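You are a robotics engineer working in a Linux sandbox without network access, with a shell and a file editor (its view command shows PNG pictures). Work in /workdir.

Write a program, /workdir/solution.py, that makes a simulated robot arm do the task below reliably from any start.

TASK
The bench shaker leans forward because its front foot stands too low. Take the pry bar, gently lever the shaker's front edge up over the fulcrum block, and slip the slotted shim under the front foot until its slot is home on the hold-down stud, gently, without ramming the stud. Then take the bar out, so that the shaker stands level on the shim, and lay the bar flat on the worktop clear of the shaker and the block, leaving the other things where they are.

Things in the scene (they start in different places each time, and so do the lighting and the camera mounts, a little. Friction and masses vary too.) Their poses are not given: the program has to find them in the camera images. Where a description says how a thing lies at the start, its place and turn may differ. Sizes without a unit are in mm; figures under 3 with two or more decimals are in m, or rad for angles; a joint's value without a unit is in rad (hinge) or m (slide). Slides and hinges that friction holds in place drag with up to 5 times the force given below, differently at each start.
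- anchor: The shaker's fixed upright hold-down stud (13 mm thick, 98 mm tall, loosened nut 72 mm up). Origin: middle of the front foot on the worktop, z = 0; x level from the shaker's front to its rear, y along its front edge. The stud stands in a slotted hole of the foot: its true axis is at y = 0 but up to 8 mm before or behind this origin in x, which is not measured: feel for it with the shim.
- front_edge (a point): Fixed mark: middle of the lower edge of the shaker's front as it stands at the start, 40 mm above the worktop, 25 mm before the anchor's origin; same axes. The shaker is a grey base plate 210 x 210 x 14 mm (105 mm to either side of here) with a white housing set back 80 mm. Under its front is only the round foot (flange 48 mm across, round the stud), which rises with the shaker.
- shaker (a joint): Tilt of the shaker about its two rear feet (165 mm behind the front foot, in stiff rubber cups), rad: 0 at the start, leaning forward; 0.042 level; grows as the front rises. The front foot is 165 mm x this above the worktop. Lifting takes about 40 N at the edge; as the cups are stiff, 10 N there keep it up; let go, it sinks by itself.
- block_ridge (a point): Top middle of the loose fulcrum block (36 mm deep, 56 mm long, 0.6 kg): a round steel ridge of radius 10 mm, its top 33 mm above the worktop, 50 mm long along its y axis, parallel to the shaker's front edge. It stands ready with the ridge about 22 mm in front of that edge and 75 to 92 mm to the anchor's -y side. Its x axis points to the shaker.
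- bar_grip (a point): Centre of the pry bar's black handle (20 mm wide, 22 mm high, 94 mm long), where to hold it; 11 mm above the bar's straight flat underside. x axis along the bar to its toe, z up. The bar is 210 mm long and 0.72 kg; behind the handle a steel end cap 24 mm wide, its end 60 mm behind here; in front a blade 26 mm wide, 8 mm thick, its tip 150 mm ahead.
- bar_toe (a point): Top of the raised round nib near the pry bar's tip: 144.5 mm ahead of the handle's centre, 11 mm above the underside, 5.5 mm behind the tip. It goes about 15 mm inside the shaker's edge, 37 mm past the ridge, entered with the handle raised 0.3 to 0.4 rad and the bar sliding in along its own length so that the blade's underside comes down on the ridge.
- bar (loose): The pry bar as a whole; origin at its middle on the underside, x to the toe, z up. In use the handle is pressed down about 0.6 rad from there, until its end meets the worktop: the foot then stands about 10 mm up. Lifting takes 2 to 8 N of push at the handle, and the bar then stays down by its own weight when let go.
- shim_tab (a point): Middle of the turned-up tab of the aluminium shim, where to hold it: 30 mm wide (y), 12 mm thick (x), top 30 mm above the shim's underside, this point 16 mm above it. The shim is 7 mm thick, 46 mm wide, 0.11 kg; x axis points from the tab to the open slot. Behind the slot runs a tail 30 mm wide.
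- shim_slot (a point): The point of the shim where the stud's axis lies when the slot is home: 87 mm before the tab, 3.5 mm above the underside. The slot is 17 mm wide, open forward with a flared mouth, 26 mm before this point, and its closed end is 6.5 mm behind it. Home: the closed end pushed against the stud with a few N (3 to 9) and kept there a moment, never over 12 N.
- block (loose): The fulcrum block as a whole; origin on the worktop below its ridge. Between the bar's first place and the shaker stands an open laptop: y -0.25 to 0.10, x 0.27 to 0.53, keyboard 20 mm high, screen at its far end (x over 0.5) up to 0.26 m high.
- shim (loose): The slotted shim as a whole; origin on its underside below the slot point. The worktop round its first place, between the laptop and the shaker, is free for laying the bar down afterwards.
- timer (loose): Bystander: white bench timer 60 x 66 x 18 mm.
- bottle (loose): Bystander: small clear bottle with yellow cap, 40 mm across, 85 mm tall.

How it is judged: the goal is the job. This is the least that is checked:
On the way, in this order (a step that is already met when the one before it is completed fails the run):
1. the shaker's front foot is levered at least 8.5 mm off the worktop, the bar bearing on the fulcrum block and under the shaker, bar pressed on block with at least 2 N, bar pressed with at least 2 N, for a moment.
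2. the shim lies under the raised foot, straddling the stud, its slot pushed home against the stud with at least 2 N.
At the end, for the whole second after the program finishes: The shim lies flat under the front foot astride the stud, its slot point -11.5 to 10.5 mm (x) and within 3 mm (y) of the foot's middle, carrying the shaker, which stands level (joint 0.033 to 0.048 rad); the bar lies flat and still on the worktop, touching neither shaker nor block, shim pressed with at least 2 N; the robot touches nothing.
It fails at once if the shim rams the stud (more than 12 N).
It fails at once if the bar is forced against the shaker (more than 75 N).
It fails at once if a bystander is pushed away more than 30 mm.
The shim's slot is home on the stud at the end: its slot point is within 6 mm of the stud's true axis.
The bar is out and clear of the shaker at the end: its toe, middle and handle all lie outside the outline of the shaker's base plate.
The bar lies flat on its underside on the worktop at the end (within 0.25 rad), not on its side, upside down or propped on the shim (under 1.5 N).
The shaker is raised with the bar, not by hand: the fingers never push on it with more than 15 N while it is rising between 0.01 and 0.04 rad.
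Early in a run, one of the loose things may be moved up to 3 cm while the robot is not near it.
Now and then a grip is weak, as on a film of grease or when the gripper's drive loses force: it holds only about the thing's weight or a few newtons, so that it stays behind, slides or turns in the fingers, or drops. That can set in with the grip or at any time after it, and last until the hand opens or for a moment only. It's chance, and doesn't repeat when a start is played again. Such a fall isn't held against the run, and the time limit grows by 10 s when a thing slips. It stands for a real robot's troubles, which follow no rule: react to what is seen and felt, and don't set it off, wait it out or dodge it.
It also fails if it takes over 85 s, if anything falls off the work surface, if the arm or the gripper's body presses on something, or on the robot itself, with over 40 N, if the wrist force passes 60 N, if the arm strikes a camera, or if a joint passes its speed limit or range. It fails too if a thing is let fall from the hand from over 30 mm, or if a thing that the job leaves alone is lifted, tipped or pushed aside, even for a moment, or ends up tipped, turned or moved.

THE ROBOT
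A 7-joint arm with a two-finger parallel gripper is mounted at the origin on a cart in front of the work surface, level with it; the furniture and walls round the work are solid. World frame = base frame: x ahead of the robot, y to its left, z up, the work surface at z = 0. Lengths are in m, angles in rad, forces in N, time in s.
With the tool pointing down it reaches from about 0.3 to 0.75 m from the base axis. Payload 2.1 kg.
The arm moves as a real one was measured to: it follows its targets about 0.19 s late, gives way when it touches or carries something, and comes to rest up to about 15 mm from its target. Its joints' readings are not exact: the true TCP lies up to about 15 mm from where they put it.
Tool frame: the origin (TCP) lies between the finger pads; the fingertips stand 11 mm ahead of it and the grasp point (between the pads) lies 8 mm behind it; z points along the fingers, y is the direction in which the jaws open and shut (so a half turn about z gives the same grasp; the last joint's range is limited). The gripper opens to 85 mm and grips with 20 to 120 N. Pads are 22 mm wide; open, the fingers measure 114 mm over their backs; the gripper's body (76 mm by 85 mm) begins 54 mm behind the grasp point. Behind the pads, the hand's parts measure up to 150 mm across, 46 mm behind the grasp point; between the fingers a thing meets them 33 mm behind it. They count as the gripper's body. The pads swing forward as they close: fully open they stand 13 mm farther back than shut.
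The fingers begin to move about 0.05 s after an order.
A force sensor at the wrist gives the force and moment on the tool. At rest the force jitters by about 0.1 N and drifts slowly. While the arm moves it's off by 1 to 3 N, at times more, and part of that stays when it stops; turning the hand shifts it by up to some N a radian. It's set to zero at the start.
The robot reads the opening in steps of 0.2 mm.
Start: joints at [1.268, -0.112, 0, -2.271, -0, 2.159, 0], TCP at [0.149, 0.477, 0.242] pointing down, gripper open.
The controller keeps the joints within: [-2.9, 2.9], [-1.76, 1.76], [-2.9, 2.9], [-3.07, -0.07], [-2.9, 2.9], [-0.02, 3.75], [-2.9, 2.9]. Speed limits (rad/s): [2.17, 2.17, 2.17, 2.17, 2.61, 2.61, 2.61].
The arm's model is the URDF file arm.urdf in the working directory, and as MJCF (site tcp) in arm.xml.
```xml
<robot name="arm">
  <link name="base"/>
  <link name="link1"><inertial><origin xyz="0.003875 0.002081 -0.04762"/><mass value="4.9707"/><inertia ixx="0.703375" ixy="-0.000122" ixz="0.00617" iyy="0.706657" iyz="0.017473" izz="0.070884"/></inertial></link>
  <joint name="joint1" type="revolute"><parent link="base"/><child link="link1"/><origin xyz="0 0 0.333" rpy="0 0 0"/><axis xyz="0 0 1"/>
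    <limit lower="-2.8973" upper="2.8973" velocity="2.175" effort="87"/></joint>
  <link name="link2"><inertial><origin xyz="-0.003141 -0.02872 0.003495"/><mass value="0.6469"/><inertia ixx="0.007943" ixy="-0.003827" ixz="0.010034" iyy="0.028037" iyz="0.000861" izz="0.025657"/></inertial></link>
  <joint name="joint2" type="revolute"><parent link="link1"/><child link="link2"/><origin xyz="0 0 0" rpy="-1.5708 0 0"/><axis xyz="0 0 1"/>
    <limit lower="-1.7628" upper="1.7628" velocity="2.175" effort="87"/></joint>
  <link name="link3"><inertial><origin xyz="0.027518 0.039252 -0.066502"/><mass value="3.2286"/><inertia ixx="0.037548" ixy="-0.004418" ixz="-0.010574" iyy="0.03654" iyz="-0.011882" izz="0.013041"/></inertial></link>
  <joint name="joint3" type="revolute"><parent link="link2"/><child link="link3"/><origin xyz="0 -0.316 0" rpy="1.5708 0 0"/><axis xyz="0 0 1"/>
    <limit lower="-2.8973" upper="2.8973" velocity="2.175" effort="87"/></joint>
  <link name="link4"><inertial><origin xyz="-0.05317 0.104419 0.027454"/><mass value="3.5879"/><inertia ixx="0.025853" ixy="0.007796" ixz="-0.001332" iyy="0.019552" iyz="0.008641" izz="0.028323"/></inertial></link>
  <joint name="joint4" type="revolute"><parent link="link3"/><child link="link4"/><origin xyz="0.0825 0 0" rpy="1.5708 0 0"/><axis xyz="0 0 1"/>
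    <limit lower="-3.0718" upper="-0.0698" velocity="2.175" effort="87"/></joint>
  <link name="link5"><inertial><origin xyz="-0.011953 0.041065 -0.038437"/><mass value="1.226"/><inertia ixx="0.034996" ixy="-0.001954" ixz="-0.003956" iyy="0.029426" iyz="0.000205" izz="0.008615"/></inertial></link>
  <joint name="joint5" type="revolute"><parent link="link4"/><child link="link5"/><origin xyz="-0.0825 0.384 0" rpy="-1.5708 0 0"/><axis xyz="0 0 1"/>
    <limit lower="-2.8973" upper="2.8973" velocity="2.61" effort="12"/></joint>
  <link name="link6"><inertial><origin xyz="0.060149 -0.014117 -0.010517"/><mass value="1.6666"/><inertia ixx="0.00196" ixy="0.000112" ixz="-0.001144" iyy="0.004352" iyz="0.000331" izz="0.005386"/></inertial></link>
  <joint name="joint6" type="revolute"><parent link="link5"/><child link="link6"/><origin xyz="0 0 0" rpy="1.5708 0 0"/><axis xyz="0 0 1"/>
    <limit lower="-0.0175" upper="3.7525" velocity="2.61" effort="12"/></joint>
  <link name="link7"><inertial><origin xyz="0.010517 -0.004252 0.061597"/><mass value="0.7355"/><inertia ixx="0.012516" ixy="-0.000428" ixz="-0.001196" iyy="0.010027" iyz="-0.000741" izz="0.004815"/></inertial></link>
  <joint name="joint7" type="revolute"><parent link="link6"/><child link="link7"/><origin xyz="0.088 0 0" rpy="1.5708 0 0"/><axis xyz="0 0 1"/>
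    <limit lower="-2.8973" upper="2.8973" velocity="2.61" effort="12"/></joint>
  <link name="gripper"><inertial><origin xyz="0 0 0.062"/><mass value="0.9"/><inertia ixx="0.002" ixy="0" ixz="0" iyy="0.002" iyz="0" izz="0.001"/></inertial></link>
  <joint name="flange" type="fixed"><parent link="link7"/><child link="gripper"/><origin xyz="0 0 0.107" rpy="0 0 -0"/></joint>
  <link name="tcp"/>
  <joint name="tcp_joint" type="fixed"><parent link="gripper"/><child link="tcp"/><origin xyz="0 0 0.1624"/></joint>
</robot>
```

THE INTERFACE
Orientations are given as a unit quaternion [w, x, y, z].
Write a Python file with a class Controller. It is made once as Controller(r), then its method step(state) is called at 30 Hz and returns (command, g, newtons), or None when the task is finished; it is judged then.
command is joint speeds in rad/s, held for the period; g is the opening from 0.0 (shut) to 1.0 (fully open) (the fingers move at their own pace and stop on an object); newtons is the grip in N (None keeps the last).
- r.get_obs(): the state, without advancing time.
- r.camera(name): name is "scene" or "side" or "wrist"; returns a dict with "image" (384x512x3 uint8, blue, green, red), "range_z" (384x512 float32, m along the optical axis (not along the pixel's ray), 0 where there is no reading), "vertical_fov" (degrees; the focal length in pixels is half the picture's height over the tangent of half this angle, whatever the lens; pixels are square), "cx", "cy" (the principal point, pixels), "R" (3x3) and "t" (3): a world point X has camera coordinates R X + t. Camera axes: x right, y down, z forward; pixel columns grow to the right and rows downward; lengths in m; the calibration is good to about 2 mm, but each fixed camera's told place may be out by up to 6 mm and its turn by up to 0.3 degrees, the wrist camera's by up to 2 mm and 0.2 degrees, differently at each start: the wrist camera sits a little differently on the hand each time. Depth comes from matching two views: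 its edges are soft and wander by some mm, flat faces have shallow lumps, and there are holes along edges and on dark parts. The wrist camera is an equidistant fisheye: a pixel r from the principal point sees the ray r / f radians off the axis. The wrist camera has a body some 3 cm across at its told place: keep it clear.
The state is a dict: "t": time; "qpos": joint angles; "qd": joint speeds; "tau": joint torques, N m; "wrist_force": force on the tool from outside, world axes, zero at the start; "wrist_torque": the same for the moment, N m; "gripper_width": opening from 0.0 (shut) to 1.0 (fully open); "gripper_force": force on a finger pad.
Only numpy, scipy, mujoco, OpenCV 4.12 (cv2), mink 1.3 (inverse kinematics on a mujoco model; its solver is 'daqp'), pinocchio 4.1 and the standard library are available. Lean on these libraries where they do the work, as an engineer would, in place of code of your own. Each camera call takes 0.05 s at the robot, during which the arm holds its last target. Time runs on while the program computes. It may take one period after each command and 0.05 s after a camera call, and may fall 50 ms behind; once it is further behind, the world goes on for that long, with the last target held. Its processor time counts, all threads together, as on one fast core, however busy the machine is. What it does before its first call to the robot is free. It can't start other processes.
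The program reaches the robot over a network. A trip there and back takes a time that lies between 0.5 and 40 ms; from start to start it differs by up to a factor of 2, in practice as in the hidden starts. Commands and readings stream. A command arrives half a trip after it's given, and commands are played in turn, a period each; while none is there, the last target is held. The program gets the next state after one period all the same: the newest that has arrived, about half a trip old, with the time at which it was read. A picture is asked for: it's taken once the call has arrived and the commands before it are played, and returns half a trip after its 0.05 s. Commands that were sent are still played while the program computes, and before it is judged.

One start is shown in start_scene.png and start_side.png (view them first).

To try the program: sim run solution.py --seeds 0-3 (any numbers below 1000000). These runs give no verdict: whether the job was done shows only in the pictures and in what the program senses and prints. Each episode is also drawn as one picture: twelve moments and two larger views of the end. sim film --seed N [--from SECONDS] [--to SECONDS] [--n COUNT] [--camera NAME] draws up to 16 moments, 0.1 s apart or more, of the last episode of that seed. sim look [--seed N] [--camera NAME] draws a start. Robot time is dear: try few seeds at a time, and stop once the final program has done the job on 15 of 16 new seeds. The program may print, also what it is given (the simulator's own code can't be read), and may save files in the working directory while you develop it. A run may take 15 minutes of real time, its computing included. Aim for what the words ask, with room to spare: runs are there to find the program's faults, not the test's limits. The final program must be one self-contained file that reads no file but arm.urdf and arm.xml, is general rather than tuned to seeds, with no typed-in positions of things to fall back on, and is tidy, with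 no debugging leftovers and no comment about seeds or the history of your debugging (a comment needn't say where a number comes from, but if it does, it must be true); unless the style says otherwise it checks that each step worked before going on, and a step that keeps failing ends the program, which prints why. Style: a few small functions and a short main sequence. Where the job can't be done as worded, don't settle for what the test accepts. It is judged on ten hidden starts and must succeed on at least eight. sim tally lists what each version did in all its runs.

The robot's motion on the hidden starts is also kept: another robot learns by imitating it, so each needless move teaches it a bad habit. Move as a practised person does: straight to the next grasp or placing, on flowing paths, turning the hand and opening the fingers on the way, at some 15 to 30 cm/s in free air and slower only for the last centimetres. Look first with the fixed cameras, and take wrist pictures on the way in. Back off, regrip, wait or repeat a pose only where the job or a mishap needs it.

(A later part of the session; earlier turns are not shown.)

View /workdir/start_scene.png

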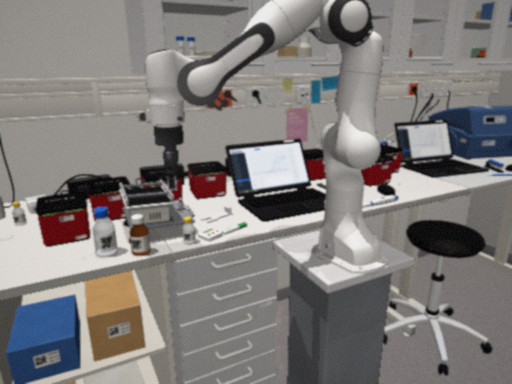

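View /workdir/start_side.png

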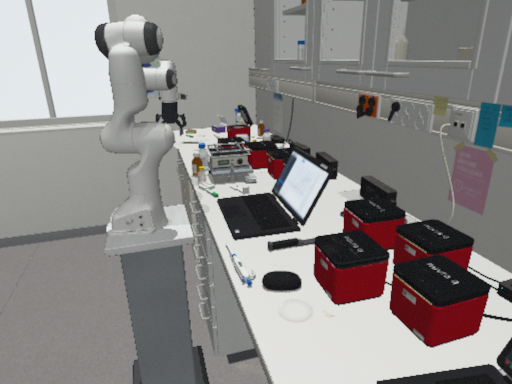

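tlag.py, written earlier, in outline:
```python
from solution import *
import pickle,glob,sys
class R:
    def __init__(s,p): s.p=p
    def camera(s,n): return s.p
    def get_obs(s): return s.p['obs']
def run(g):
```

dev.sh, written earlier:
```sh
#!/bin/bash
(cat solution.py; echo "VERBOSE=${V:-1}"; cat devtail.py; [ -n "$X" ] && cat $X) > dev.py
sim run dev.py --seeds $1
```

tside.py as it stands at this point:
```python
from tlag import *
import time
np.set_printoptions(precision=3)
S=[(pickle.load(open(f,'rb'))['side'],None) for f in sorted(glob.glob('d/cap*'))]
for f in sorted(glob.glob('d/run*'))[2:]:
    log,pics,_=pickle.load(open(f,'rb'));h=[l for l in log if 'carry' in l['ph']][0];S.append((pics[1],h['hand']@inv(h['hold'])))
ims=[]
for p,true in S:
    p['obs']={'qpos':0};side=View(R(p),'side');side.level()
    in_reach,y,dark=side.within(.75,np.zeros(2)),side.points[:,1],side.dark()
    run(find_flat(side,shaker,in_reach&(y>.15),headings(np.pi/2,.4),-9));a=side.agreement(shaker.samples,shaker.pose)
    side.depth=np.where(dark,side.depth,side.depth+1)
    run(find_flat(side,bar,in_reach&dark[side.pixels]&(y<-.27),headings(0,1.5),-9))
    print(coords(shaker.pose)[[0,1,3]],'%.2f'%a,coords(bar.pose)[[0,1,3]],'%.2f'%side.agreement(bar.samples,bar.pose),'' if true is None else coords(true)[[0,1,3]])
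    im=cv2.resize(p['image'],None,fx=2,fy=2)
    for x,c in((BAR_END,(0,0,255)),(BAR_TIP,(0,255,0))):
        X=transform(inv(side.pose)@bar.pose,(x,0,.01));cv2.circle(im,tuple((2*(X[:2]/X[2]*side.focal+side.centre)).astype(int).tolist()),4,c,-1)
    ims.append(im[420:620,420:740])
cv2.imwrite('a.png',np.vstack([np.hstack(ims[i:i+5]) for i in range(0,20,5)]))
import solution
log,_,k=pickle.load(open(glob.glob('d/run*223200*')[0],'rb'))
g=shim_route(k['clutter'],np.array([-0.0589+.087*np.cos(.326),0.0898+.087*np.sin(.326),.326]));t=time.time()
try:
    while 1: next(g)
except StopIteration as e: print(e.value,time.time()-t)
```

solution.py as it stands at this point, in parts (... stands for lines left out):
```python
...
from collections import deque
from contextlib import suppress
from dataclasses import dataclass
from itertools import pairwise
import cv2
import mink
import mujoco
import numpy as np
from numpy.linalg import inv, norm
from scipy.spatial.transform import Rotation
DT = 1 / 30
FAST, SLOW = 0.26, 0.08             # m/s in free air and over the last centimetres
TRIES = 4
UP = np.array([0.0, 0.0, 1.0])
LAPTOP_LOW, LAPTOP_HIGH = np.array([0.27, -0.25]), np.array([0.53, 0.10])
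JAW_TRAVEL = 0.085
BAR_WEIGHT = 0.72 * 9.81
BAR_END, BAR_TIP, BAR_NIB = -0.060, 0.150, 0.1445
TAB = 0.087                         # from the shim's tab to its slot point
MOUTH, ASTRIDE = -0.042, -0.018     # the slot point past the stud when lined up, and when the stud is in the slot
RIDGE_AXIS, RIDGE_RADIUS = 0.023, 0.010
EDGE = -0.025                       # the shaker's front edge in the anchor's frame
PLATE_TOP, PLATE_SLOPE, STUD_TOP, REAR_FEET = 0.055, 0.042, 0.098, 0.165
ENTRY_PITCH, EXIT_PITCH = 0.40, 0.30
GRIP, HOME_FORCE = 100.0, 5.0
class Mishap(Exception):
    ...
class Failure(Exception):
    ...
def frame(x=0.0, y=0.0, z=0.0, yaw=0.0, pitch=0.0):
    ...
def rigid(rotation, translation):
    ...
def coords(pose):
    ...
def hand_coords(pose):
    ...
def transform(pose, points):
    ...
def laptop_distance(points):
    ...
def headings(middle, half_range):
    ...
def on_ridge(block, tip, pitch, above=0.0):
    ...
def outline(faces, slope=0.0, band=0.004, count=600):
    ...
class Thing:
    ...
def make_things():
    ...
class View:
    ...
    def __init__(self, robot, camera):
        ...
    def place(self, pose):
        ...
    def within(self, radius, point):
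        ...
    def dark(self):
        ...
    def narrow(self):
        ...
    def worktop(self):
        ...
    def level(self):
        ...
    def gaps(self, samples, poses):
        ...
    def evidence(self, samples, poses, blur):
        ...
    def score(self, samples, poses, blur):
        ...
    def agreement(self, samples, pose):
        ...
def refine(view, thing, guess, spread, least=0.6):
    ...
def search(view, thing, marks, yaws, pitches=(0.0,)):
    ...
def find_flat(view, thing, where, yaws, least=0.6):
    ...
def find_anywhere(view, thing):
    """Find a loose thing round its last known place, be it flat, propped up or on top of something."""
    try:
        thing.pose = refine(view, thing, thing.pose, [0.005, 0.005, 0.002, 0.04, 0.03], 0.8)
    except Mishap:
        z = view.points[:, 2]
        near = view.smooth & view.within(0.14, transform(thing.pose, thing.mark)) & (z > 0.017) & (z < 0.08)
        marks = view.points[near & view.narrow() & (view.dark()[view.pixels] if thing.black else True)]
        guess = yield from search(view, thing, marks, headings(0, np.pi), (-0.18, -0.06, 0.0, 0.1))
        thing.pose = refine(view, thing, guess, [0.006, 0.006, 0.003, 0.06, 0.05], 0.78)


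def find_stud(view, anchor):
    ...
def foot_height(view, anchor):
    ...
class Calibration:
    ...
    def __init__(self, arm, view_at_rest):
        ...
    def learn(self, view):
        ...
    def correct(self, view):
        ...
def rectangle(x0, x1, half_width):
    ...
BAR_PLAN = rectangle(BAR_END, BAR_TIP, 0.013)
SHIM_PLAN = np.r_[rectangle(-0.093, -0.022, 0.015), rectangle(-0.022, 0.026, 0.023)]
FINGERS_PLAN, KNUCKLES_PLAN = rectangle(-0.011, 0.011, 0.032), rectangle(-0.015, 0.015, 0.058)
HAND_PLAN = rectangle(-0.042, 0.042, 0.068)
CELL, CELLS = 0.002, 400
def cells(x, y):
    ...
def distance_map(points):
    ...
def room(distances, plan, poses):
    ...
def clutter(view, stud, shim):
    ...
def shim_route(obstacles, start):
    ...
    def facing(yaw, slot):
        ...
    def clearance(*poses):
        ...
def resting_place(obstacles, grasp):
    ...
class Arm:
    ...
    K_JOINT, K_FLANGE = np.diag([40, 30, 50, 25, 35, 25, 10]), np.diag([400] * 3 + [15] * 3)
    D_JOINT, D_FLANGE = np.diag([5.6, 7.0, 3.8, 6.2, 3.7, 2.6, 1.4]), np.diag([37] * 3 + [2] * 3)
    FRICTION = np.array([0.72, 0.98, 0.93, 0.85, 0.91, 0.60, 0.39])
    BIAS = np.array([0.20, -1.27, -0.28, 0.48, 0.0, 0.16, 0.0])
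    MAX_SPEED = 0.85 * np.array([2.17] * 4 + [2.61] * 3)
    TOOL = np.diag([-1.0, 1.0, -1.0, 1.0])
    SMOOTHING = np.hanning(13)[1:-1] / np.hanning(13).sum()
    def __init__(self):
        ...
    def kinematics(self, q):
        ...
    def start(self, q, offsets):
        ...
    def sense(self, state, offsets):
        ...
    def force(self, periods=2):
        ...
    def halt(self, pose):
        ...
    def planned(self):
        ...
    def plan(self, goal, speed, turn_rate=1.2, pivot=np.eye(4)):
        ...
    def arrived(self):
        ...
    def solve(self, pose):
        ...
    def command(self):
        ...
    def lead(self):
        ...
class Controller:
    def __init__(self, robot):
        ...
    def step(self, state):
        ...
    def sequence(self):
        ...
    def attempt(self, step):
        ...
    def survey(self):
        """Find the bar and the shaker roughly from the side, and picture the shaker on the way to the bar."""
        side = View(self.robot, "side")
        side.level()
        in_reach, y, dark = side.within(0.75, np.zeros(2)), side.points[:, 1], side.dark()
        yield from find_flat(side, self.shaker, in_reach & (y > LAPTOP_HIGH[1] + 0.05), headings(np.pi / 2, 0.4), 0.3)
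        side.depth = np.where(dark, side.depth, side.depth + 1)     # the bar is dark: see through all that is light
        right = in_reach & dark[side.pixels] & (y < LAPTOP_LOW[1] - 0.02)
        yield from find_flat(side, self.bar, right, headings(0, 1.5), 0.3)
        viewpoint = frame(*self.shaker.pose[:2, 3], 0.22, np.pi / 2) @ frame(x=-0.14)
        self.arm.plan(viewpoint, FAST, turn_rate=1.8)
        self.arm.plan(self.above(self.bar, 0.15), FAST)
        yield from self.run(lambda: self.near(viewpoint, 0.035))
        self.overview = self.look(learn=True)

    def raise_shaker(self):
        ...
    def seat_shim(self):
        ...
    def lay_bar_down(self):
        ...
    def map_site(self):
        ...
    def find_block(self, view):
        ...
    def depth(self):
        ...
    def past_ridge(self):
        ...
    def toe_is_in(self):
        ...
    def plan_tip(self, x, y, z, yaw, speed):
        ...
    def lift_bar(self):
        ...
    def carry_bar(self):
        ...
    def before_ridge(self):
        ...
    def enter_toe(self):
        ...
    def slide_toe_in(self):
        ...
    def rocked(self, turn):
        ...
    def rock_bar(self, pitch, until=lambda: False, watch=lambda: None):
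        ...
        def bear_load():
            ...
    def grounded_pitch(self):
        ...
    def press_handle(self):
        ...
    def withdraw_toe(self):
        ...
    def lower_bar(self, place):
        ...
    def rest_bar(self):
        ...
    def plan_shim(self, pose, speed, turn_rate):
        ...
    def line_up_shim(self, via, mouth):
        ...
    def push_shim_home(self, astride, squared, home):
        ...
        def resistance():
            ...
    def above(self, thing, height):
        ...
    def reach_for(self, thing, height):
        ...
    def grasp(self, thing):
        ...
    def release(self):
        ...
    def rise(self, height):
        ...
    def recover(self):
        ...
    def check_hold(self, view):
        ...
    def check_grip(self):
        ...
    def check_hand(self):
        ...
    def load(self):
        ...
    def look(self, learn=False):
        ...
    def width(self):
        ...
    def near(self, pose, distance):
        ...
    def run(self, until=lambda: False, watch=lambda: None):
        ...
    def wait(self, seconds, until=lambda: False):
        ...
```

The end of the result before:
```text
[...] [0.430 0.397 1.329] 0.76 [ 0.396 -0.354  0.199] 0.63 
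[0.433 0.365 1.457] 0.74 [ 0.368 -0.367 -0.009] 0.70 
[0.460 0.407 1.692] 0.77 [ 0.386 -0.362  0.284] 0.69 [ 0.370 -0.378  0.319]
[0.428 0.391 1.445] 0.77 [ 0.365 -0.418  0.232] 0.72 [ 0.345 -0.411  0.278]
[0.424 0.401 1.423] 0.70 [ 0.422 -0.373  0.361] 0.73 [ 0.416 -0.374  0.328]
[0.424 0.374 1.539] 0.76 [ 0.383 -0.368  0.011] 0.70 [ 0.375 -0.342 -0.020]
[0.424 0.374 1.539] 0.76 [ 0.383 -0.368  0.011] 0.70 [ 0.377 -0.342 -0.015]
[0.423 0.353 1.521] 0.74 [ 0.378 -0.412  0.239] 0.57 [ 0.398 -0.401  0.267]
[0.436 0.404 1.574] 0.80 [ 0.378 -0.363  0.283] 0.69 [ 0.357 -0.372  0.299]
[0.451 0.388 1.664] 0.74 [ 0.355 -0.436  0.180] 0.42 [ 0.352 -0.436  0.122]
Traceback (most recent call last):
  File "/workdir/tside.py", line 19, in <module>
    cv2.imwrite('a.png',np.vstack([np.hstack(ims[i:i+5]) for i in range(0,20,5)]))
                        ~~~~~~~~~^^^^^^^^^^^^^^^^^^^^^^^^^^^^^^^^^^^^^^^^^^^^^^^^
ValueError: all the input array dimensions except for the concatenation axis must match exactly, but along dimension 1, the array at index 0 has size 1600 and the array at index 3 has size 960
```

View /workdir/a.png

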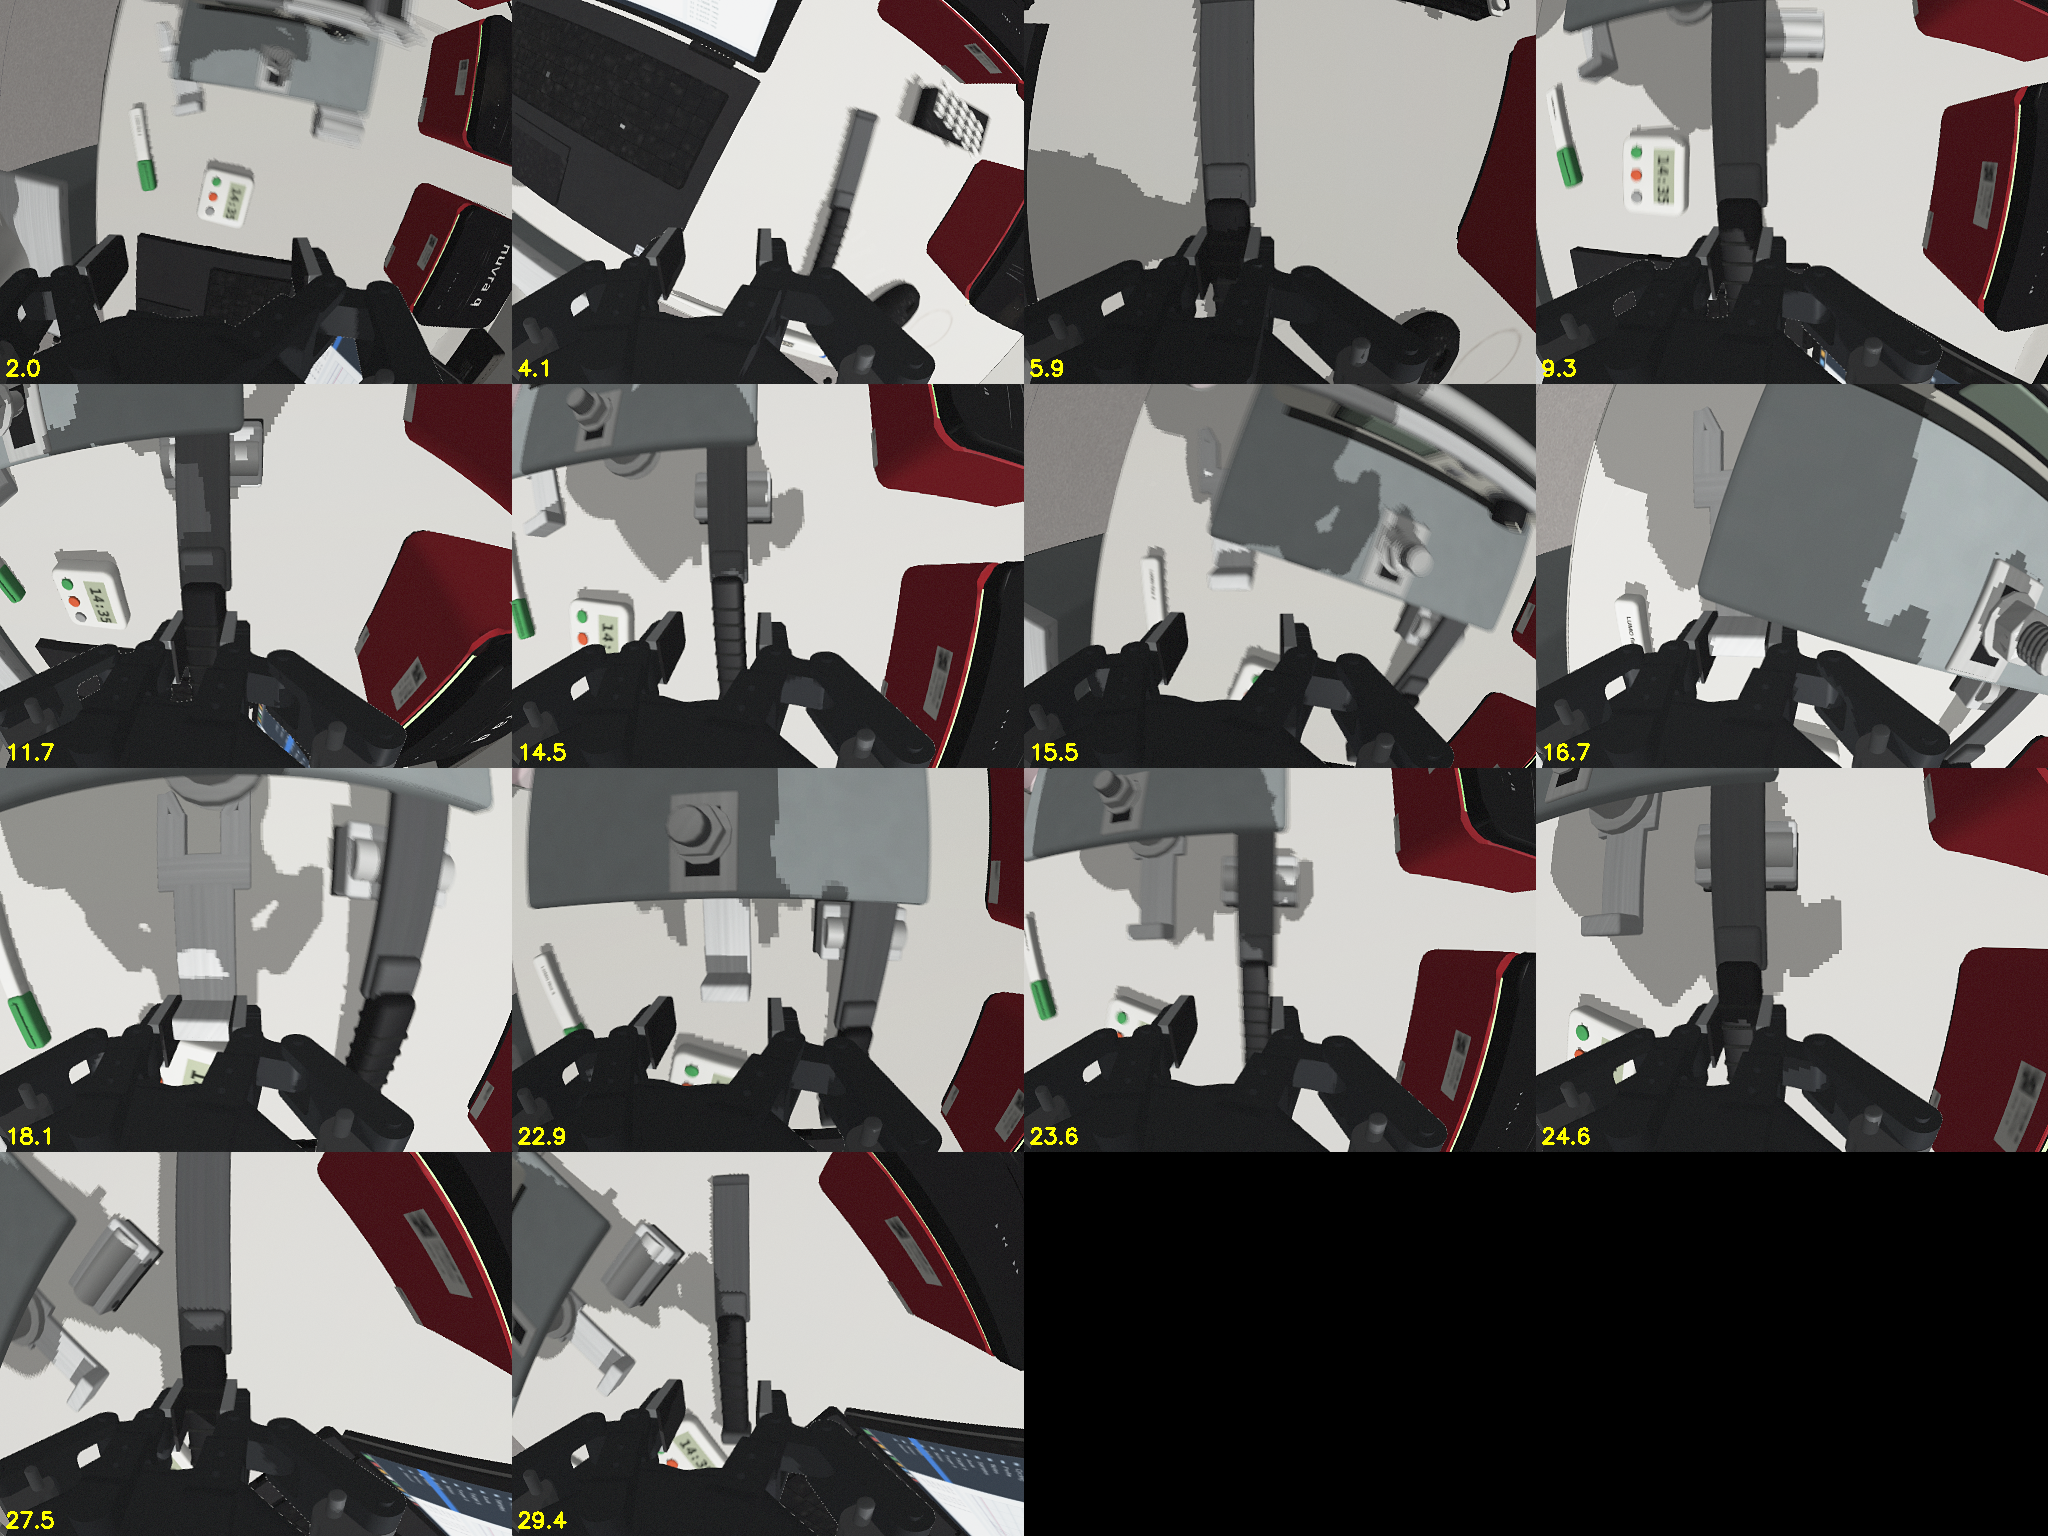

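```bash
cd /workdir; cat > t2.py <<'E'
from tlag import *
o=[]
for i in (3,5,6):
    p=pickle.load(open(sorted(glob.glob('d/cap*'))[i],'rb'))['side'];p['obs']={'qpos':0};side=View(R(p),'side');side.level()
    H=np.zeros((384,512));H[side.pixels]=side.points[:,2]+.01
    h=cv2.applyColorMap(np.clip(H/.05*255,0,255).astype(np.uint8),cv2.COLORMAP_TURBO);d=np.dstack([side.dark()*255]*3).astype(np.uint8)
    o.append(np.hstack([cv2.resize(a[200:320,220:380],None,fx=4,fy=4,interpolation=0) for a in(p['image'],d,h)]))
cv2.imwrite('a.png',np.vstack(o))
E
python t2.py; sed -i '/cv2.imwrite/d' tside.py; python tside.py | tail -1
```

View /workdir/a.png

```text
[array([-0.004,  0.072, -0.187]), array([-0.032,  0.027, -0.700]), array([-0.014,  0.012, -0.700]), array([-0.018, -0.000,  0.000]), array([0.000, 0.000, 0.000])] 0.03641104698181152
```

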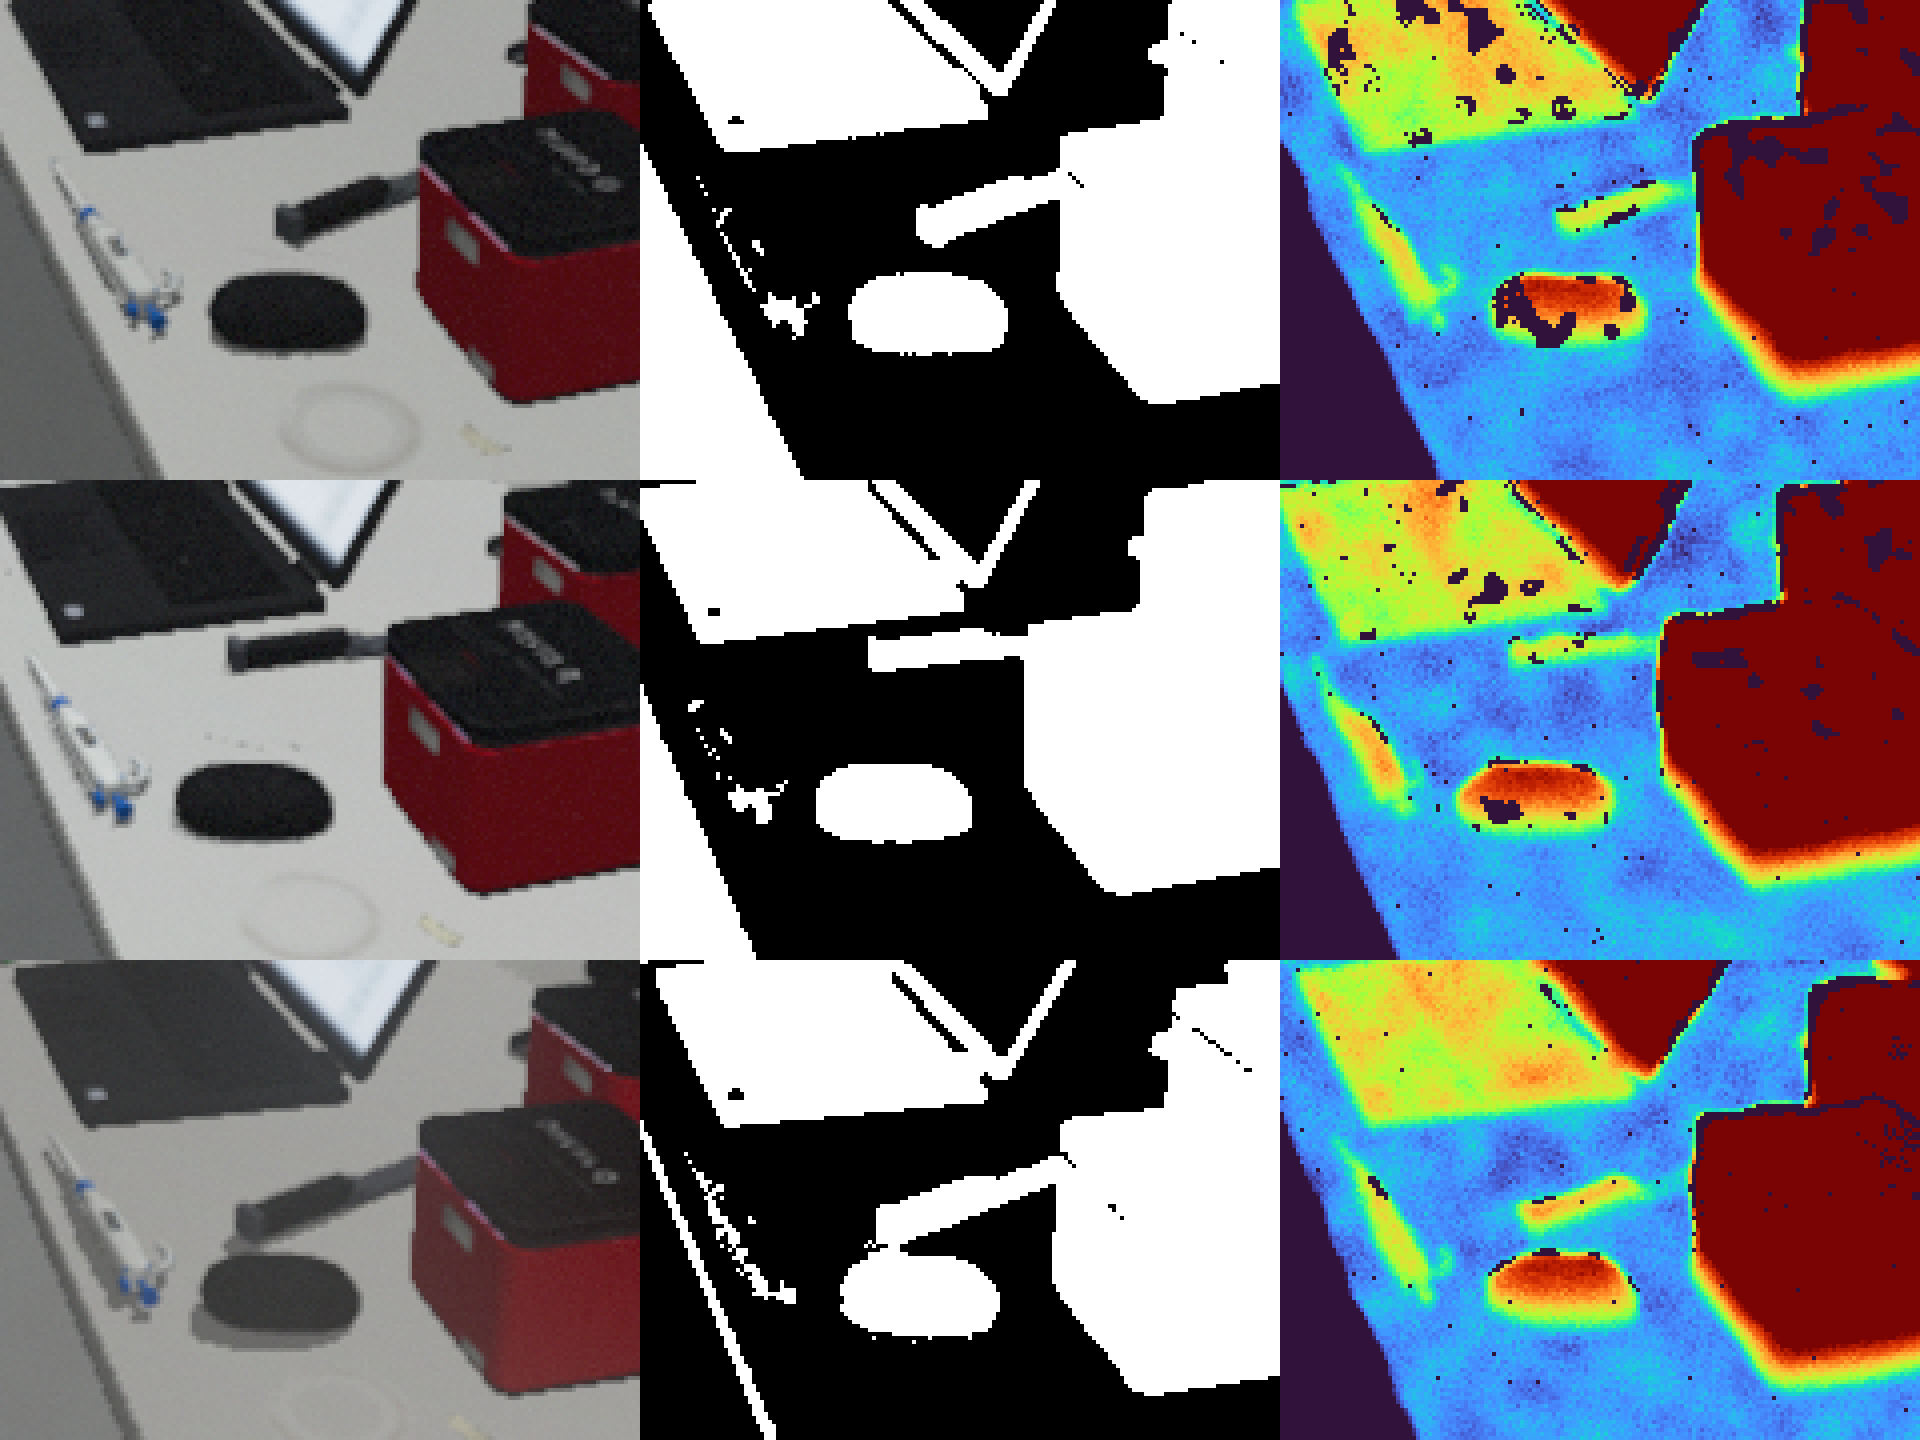

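```bash
cd /workdir; python - <<'E'
s=open('solution.py').read()
def rep(a,b,n=1):
    global s
    assert s.count(a)>=1,a
    s=s.replace(a,b)
rep('''        right = in_reach & dark[side.pixels] & (y < LAPTOP_LOW[1] - 0.02)
        yield from find_flat(side, self.bar, right, headings(0, 1.5), 0.3)
''','''        strips = cv2.morphologyEx(dark.astype(np.uint8), cv2.MORPH_TOPHAT, np.ones((15, 15), np.uint8))[side.pixels]
        yield from find_flat(side, self.bar, in_reach & (strips > 0) & (y < LAPTOP_LOW[1]), headings(0, 1.5), 0.1)
''')
rep("view.within(0.14, transform(thing.pose","view.within(0.2, transform(thing.pose")
open('solution.py','w').write(s)
s=open('tside.py').read()
s=s.replace("in_reach&dark[side.pixels]&(y<-.27)","in_reach&(cv2.morphologyEx(dark.astype(np.uint8), cv2.MORPH_TOPHAT, np.ones((15, 15), np.uint8))[side.pixels]>0)&(y<-.25)")
open('tside.py','w').write(s)
E
python tside.py; V=0 ./dev.sh 6,13,30,11
```

```text
[0.428 0.391 1.445] 0.77 [ 0.365 -0.418  0.232] 0.72 
[0.460 0.407 1.692] 0.77 [ 0.386 -0.362  0.284] 0.69 
[0.424 0.401 1.423] 0.70 [ 0.422 -0.373  0.361] 0.73 
[0.410 0.358 1.244] 0.75 [ 0.406 -0.421  0.356] 0.46 
[0.432 0.361 1.573] 0.77 [ 0.409 -0.337  0.278] 0.65 
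[0.439 0.390 1.414] 0.73 [ 0.410 -0.337  0.025] 0.40 
[0.413 0.398 1.286] 0.74 [ 0.380 -0.437  0.361] 0.57 
[0.447 0.335 1.664] 0.76 [ 0.432 -0.382  0.535] 0.68 
[0.430 0.397 1.329] 0.76 [ 0.396 -0.354  0.199] 0.63 
[0.433 0.365 1.457] 0.74 [ 0.368 -0.367 -0.009] 0.70 
[0.460 0.407 1.692] 0.77 [ 0.386 -0.362  0.284] 0.69 [ 0.370 -0.378  0.319]
[0.428 0.391 1.445] 0.77 [ 0.365 -0.418  0.232] 0.72 [ 0.345 -0.411  0.278]
[0.424 0.401 1.423] 0.70 [ 0.422 -0.373  0.361] 0.73 [ 0.416 -0.374  0.328]
[0.424 0.374 1.539] 0.76 [ 0.383 -0.368  0.011] 0.70 [ 0.375 -0.342 -0.020]
[0.424 0.374 1.539] 0.76 [ 0.383 -0.368  0.011] 0.70 [ 0.377 -0.342 -0.015]
[0.423 0.353 1.521] 0.74 [ 0.378 -0.412  0.239] 0.57 [ 0.398 -0.401  0.267]
[0.436 0.404 1.574] 0.80 [ 0.378 -0.363  0.283] 0.69 [ 0.357 -0.372  0.299]
[0.451 0.388 1.664] 0.74 [ 0.355 -0.436  0.180] 0.42 [ 0.352 -0.436  0.122]
[array([-0.004,  0.072, -0.187]), array([-0.032,  0.027, -0.700]), array([-0.014,  0.012, -0.700]), array([-0.018, -0.000,  0.000]), array([0.000, 0.000, 0.000])] 0.03403186798095703
seed 6: ran (31.45 s, 0.05 s of it while the program computed)
  peaks (forces smoothed over 0.04 s; joint_speed as a share of its limit): {'wrist_N': 9.08, 'joint_speed': 0.66}
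  printed:
    The foot is up 11.0 mm.
      route [-0.0388  0.1128  0.4718] [-0.0404  0.0564  0.2359] [-0.042  0.    -0.   ] 0.0 room 0.0100
    The slot point is 1.4 mm past the stud and -0.7 mm aside.
      place [-0.182 -0.046 -0.8  ] room 0.0256
    The shaker's tilt is 0.041 rad.
    Done: the shaker stands level on the shim and the bar is laid down.
    /workdir/d/run_1799226501925.pkl cal [  0.    6.6   2.3 -10.8  25.4  -0.2  -0.9  -0.4  -0.3   0.3   0.2  -0.2   0.   -5.7]
    stud [ 0.4348  0.3952 -0.      1.5742 -0.    ] gap 0.02109730201724077
seed 13: ran (31.38 s, 0.06 s of it while the program computed)
  peaks (forces smoothed over 0.04 s; joint_speed as a share of its limit): {'wrist_N': 8.57, 'joint_speed': 0.67}
  printed:
    The foot is up 9.8 mm.
      route [-0.1437  0.0677  0.3916] [-0.0928  0.0339  0.1958] [-0.042  0.    -0.   ] 0.0 room 0.0280
    The slot point is 0.8 mm past the stud and 0.1 mm aside.
      place [-0.182 -0.058 -0.6  ] room 0.0240
    The shaker's tilt is 0.039 rad.
    Done: the shaker stands level on the shim and the bar is laid down.
    /workdir/d/run_1799226502217.pkl cal [  0.    3.3   2.7 -17.5  25.4   2.9  -2.8  -0.3  -0.3   0.4  -3.   -2.1  -0.6  -3.4]
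    stud [ 0.4367  0.3975 -0.      1.5579 -0.    ] gap 0.018641403805555977
seed 30: ran (33.08 s, 0.08 s of it while the program computed)
  peaks (forces smoothed over 0.04 s; joint_speed as a share of its limit): {'wrist_N': 10.35, 'joint_speed': 0.63}
  printed:
    The foot is up 10.6 mm.
      route [0.0231 0.1175 0.3383] [-0.0045  0.0723 -0.1808] [-0.0321  0.0271 -0.7   ] 0.0 room 0.0084
    The slot point is 2.0 mm past the stud and -4.3 mm aside.
      place [-0.158 -0.07  -0.8  ] room 0.0240
    The shaker's tilt is 0.040 rad.
    Done: the shaker stands level on the shim and the bar is laid down.
    /workdir/d/run_1799226508527.pkl cal [  0.    2.8   1.3 -12.   25.2  -2.8  -1.4  -0.1  -0.1   0.2  -3.    1.    0.3  -4.1]
    stud [ 0.4232  0.3518  0.      1.5982 -0.    ] gap 0.02119318342897649
seed 11: ran (33.52 s, 0.06 s of it while the program computed)
  peaks (forces smoothed over 0.04 s; joint_speed as a share of its limit): {'wrist_N': 10.88, 'joint_speed': 0.64}
  printed:
    The foot is up 9.8 mm.
      route [-0.1059  0.0519  0.2976] [-0.074   0.0259  0.1488] [-0.042  0.    -0.   ] 0.0 room 0.0308
    17.2 s, seat_shim: the grip is weak
      route [-0.0888  0.0367  0.2099] [-0.0654  0.0183  0.1049] [-0.042  0.    -0.   ] 0.0 room 0.0388
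    The slot point is 1.0 mm past the stud and -0.5 mm aside.
      place [-0.176 -0.058 -0.7  ] room 0.0240
    The shaker's tilt is 0.040 rad.
    Done: the shaker stands level on the shim and the bar is laid down.
    /workdir/d/run_1799226513461.pkl cal [  0.    3.7   4.  -10.2  26.1  -3.7   0.2  -0.3  -0.3   0.3  -0.4  -3.8  -1.   -5. ]
    stud [ 0.4196  0.3776  0.      1.5283 -0.    ] gap 0.018752145624208315
seed 6 drawn, picture: /workdir/pics/film_29_6.png
seed 11 drawn, picture: /workdir/pics/film_29_11.png
seed 13 drawn, picture: /workdir/pics/film_29_13.png
seed 30 drawn, picture: /workdir/pics/film_29_30.png
4 run
```

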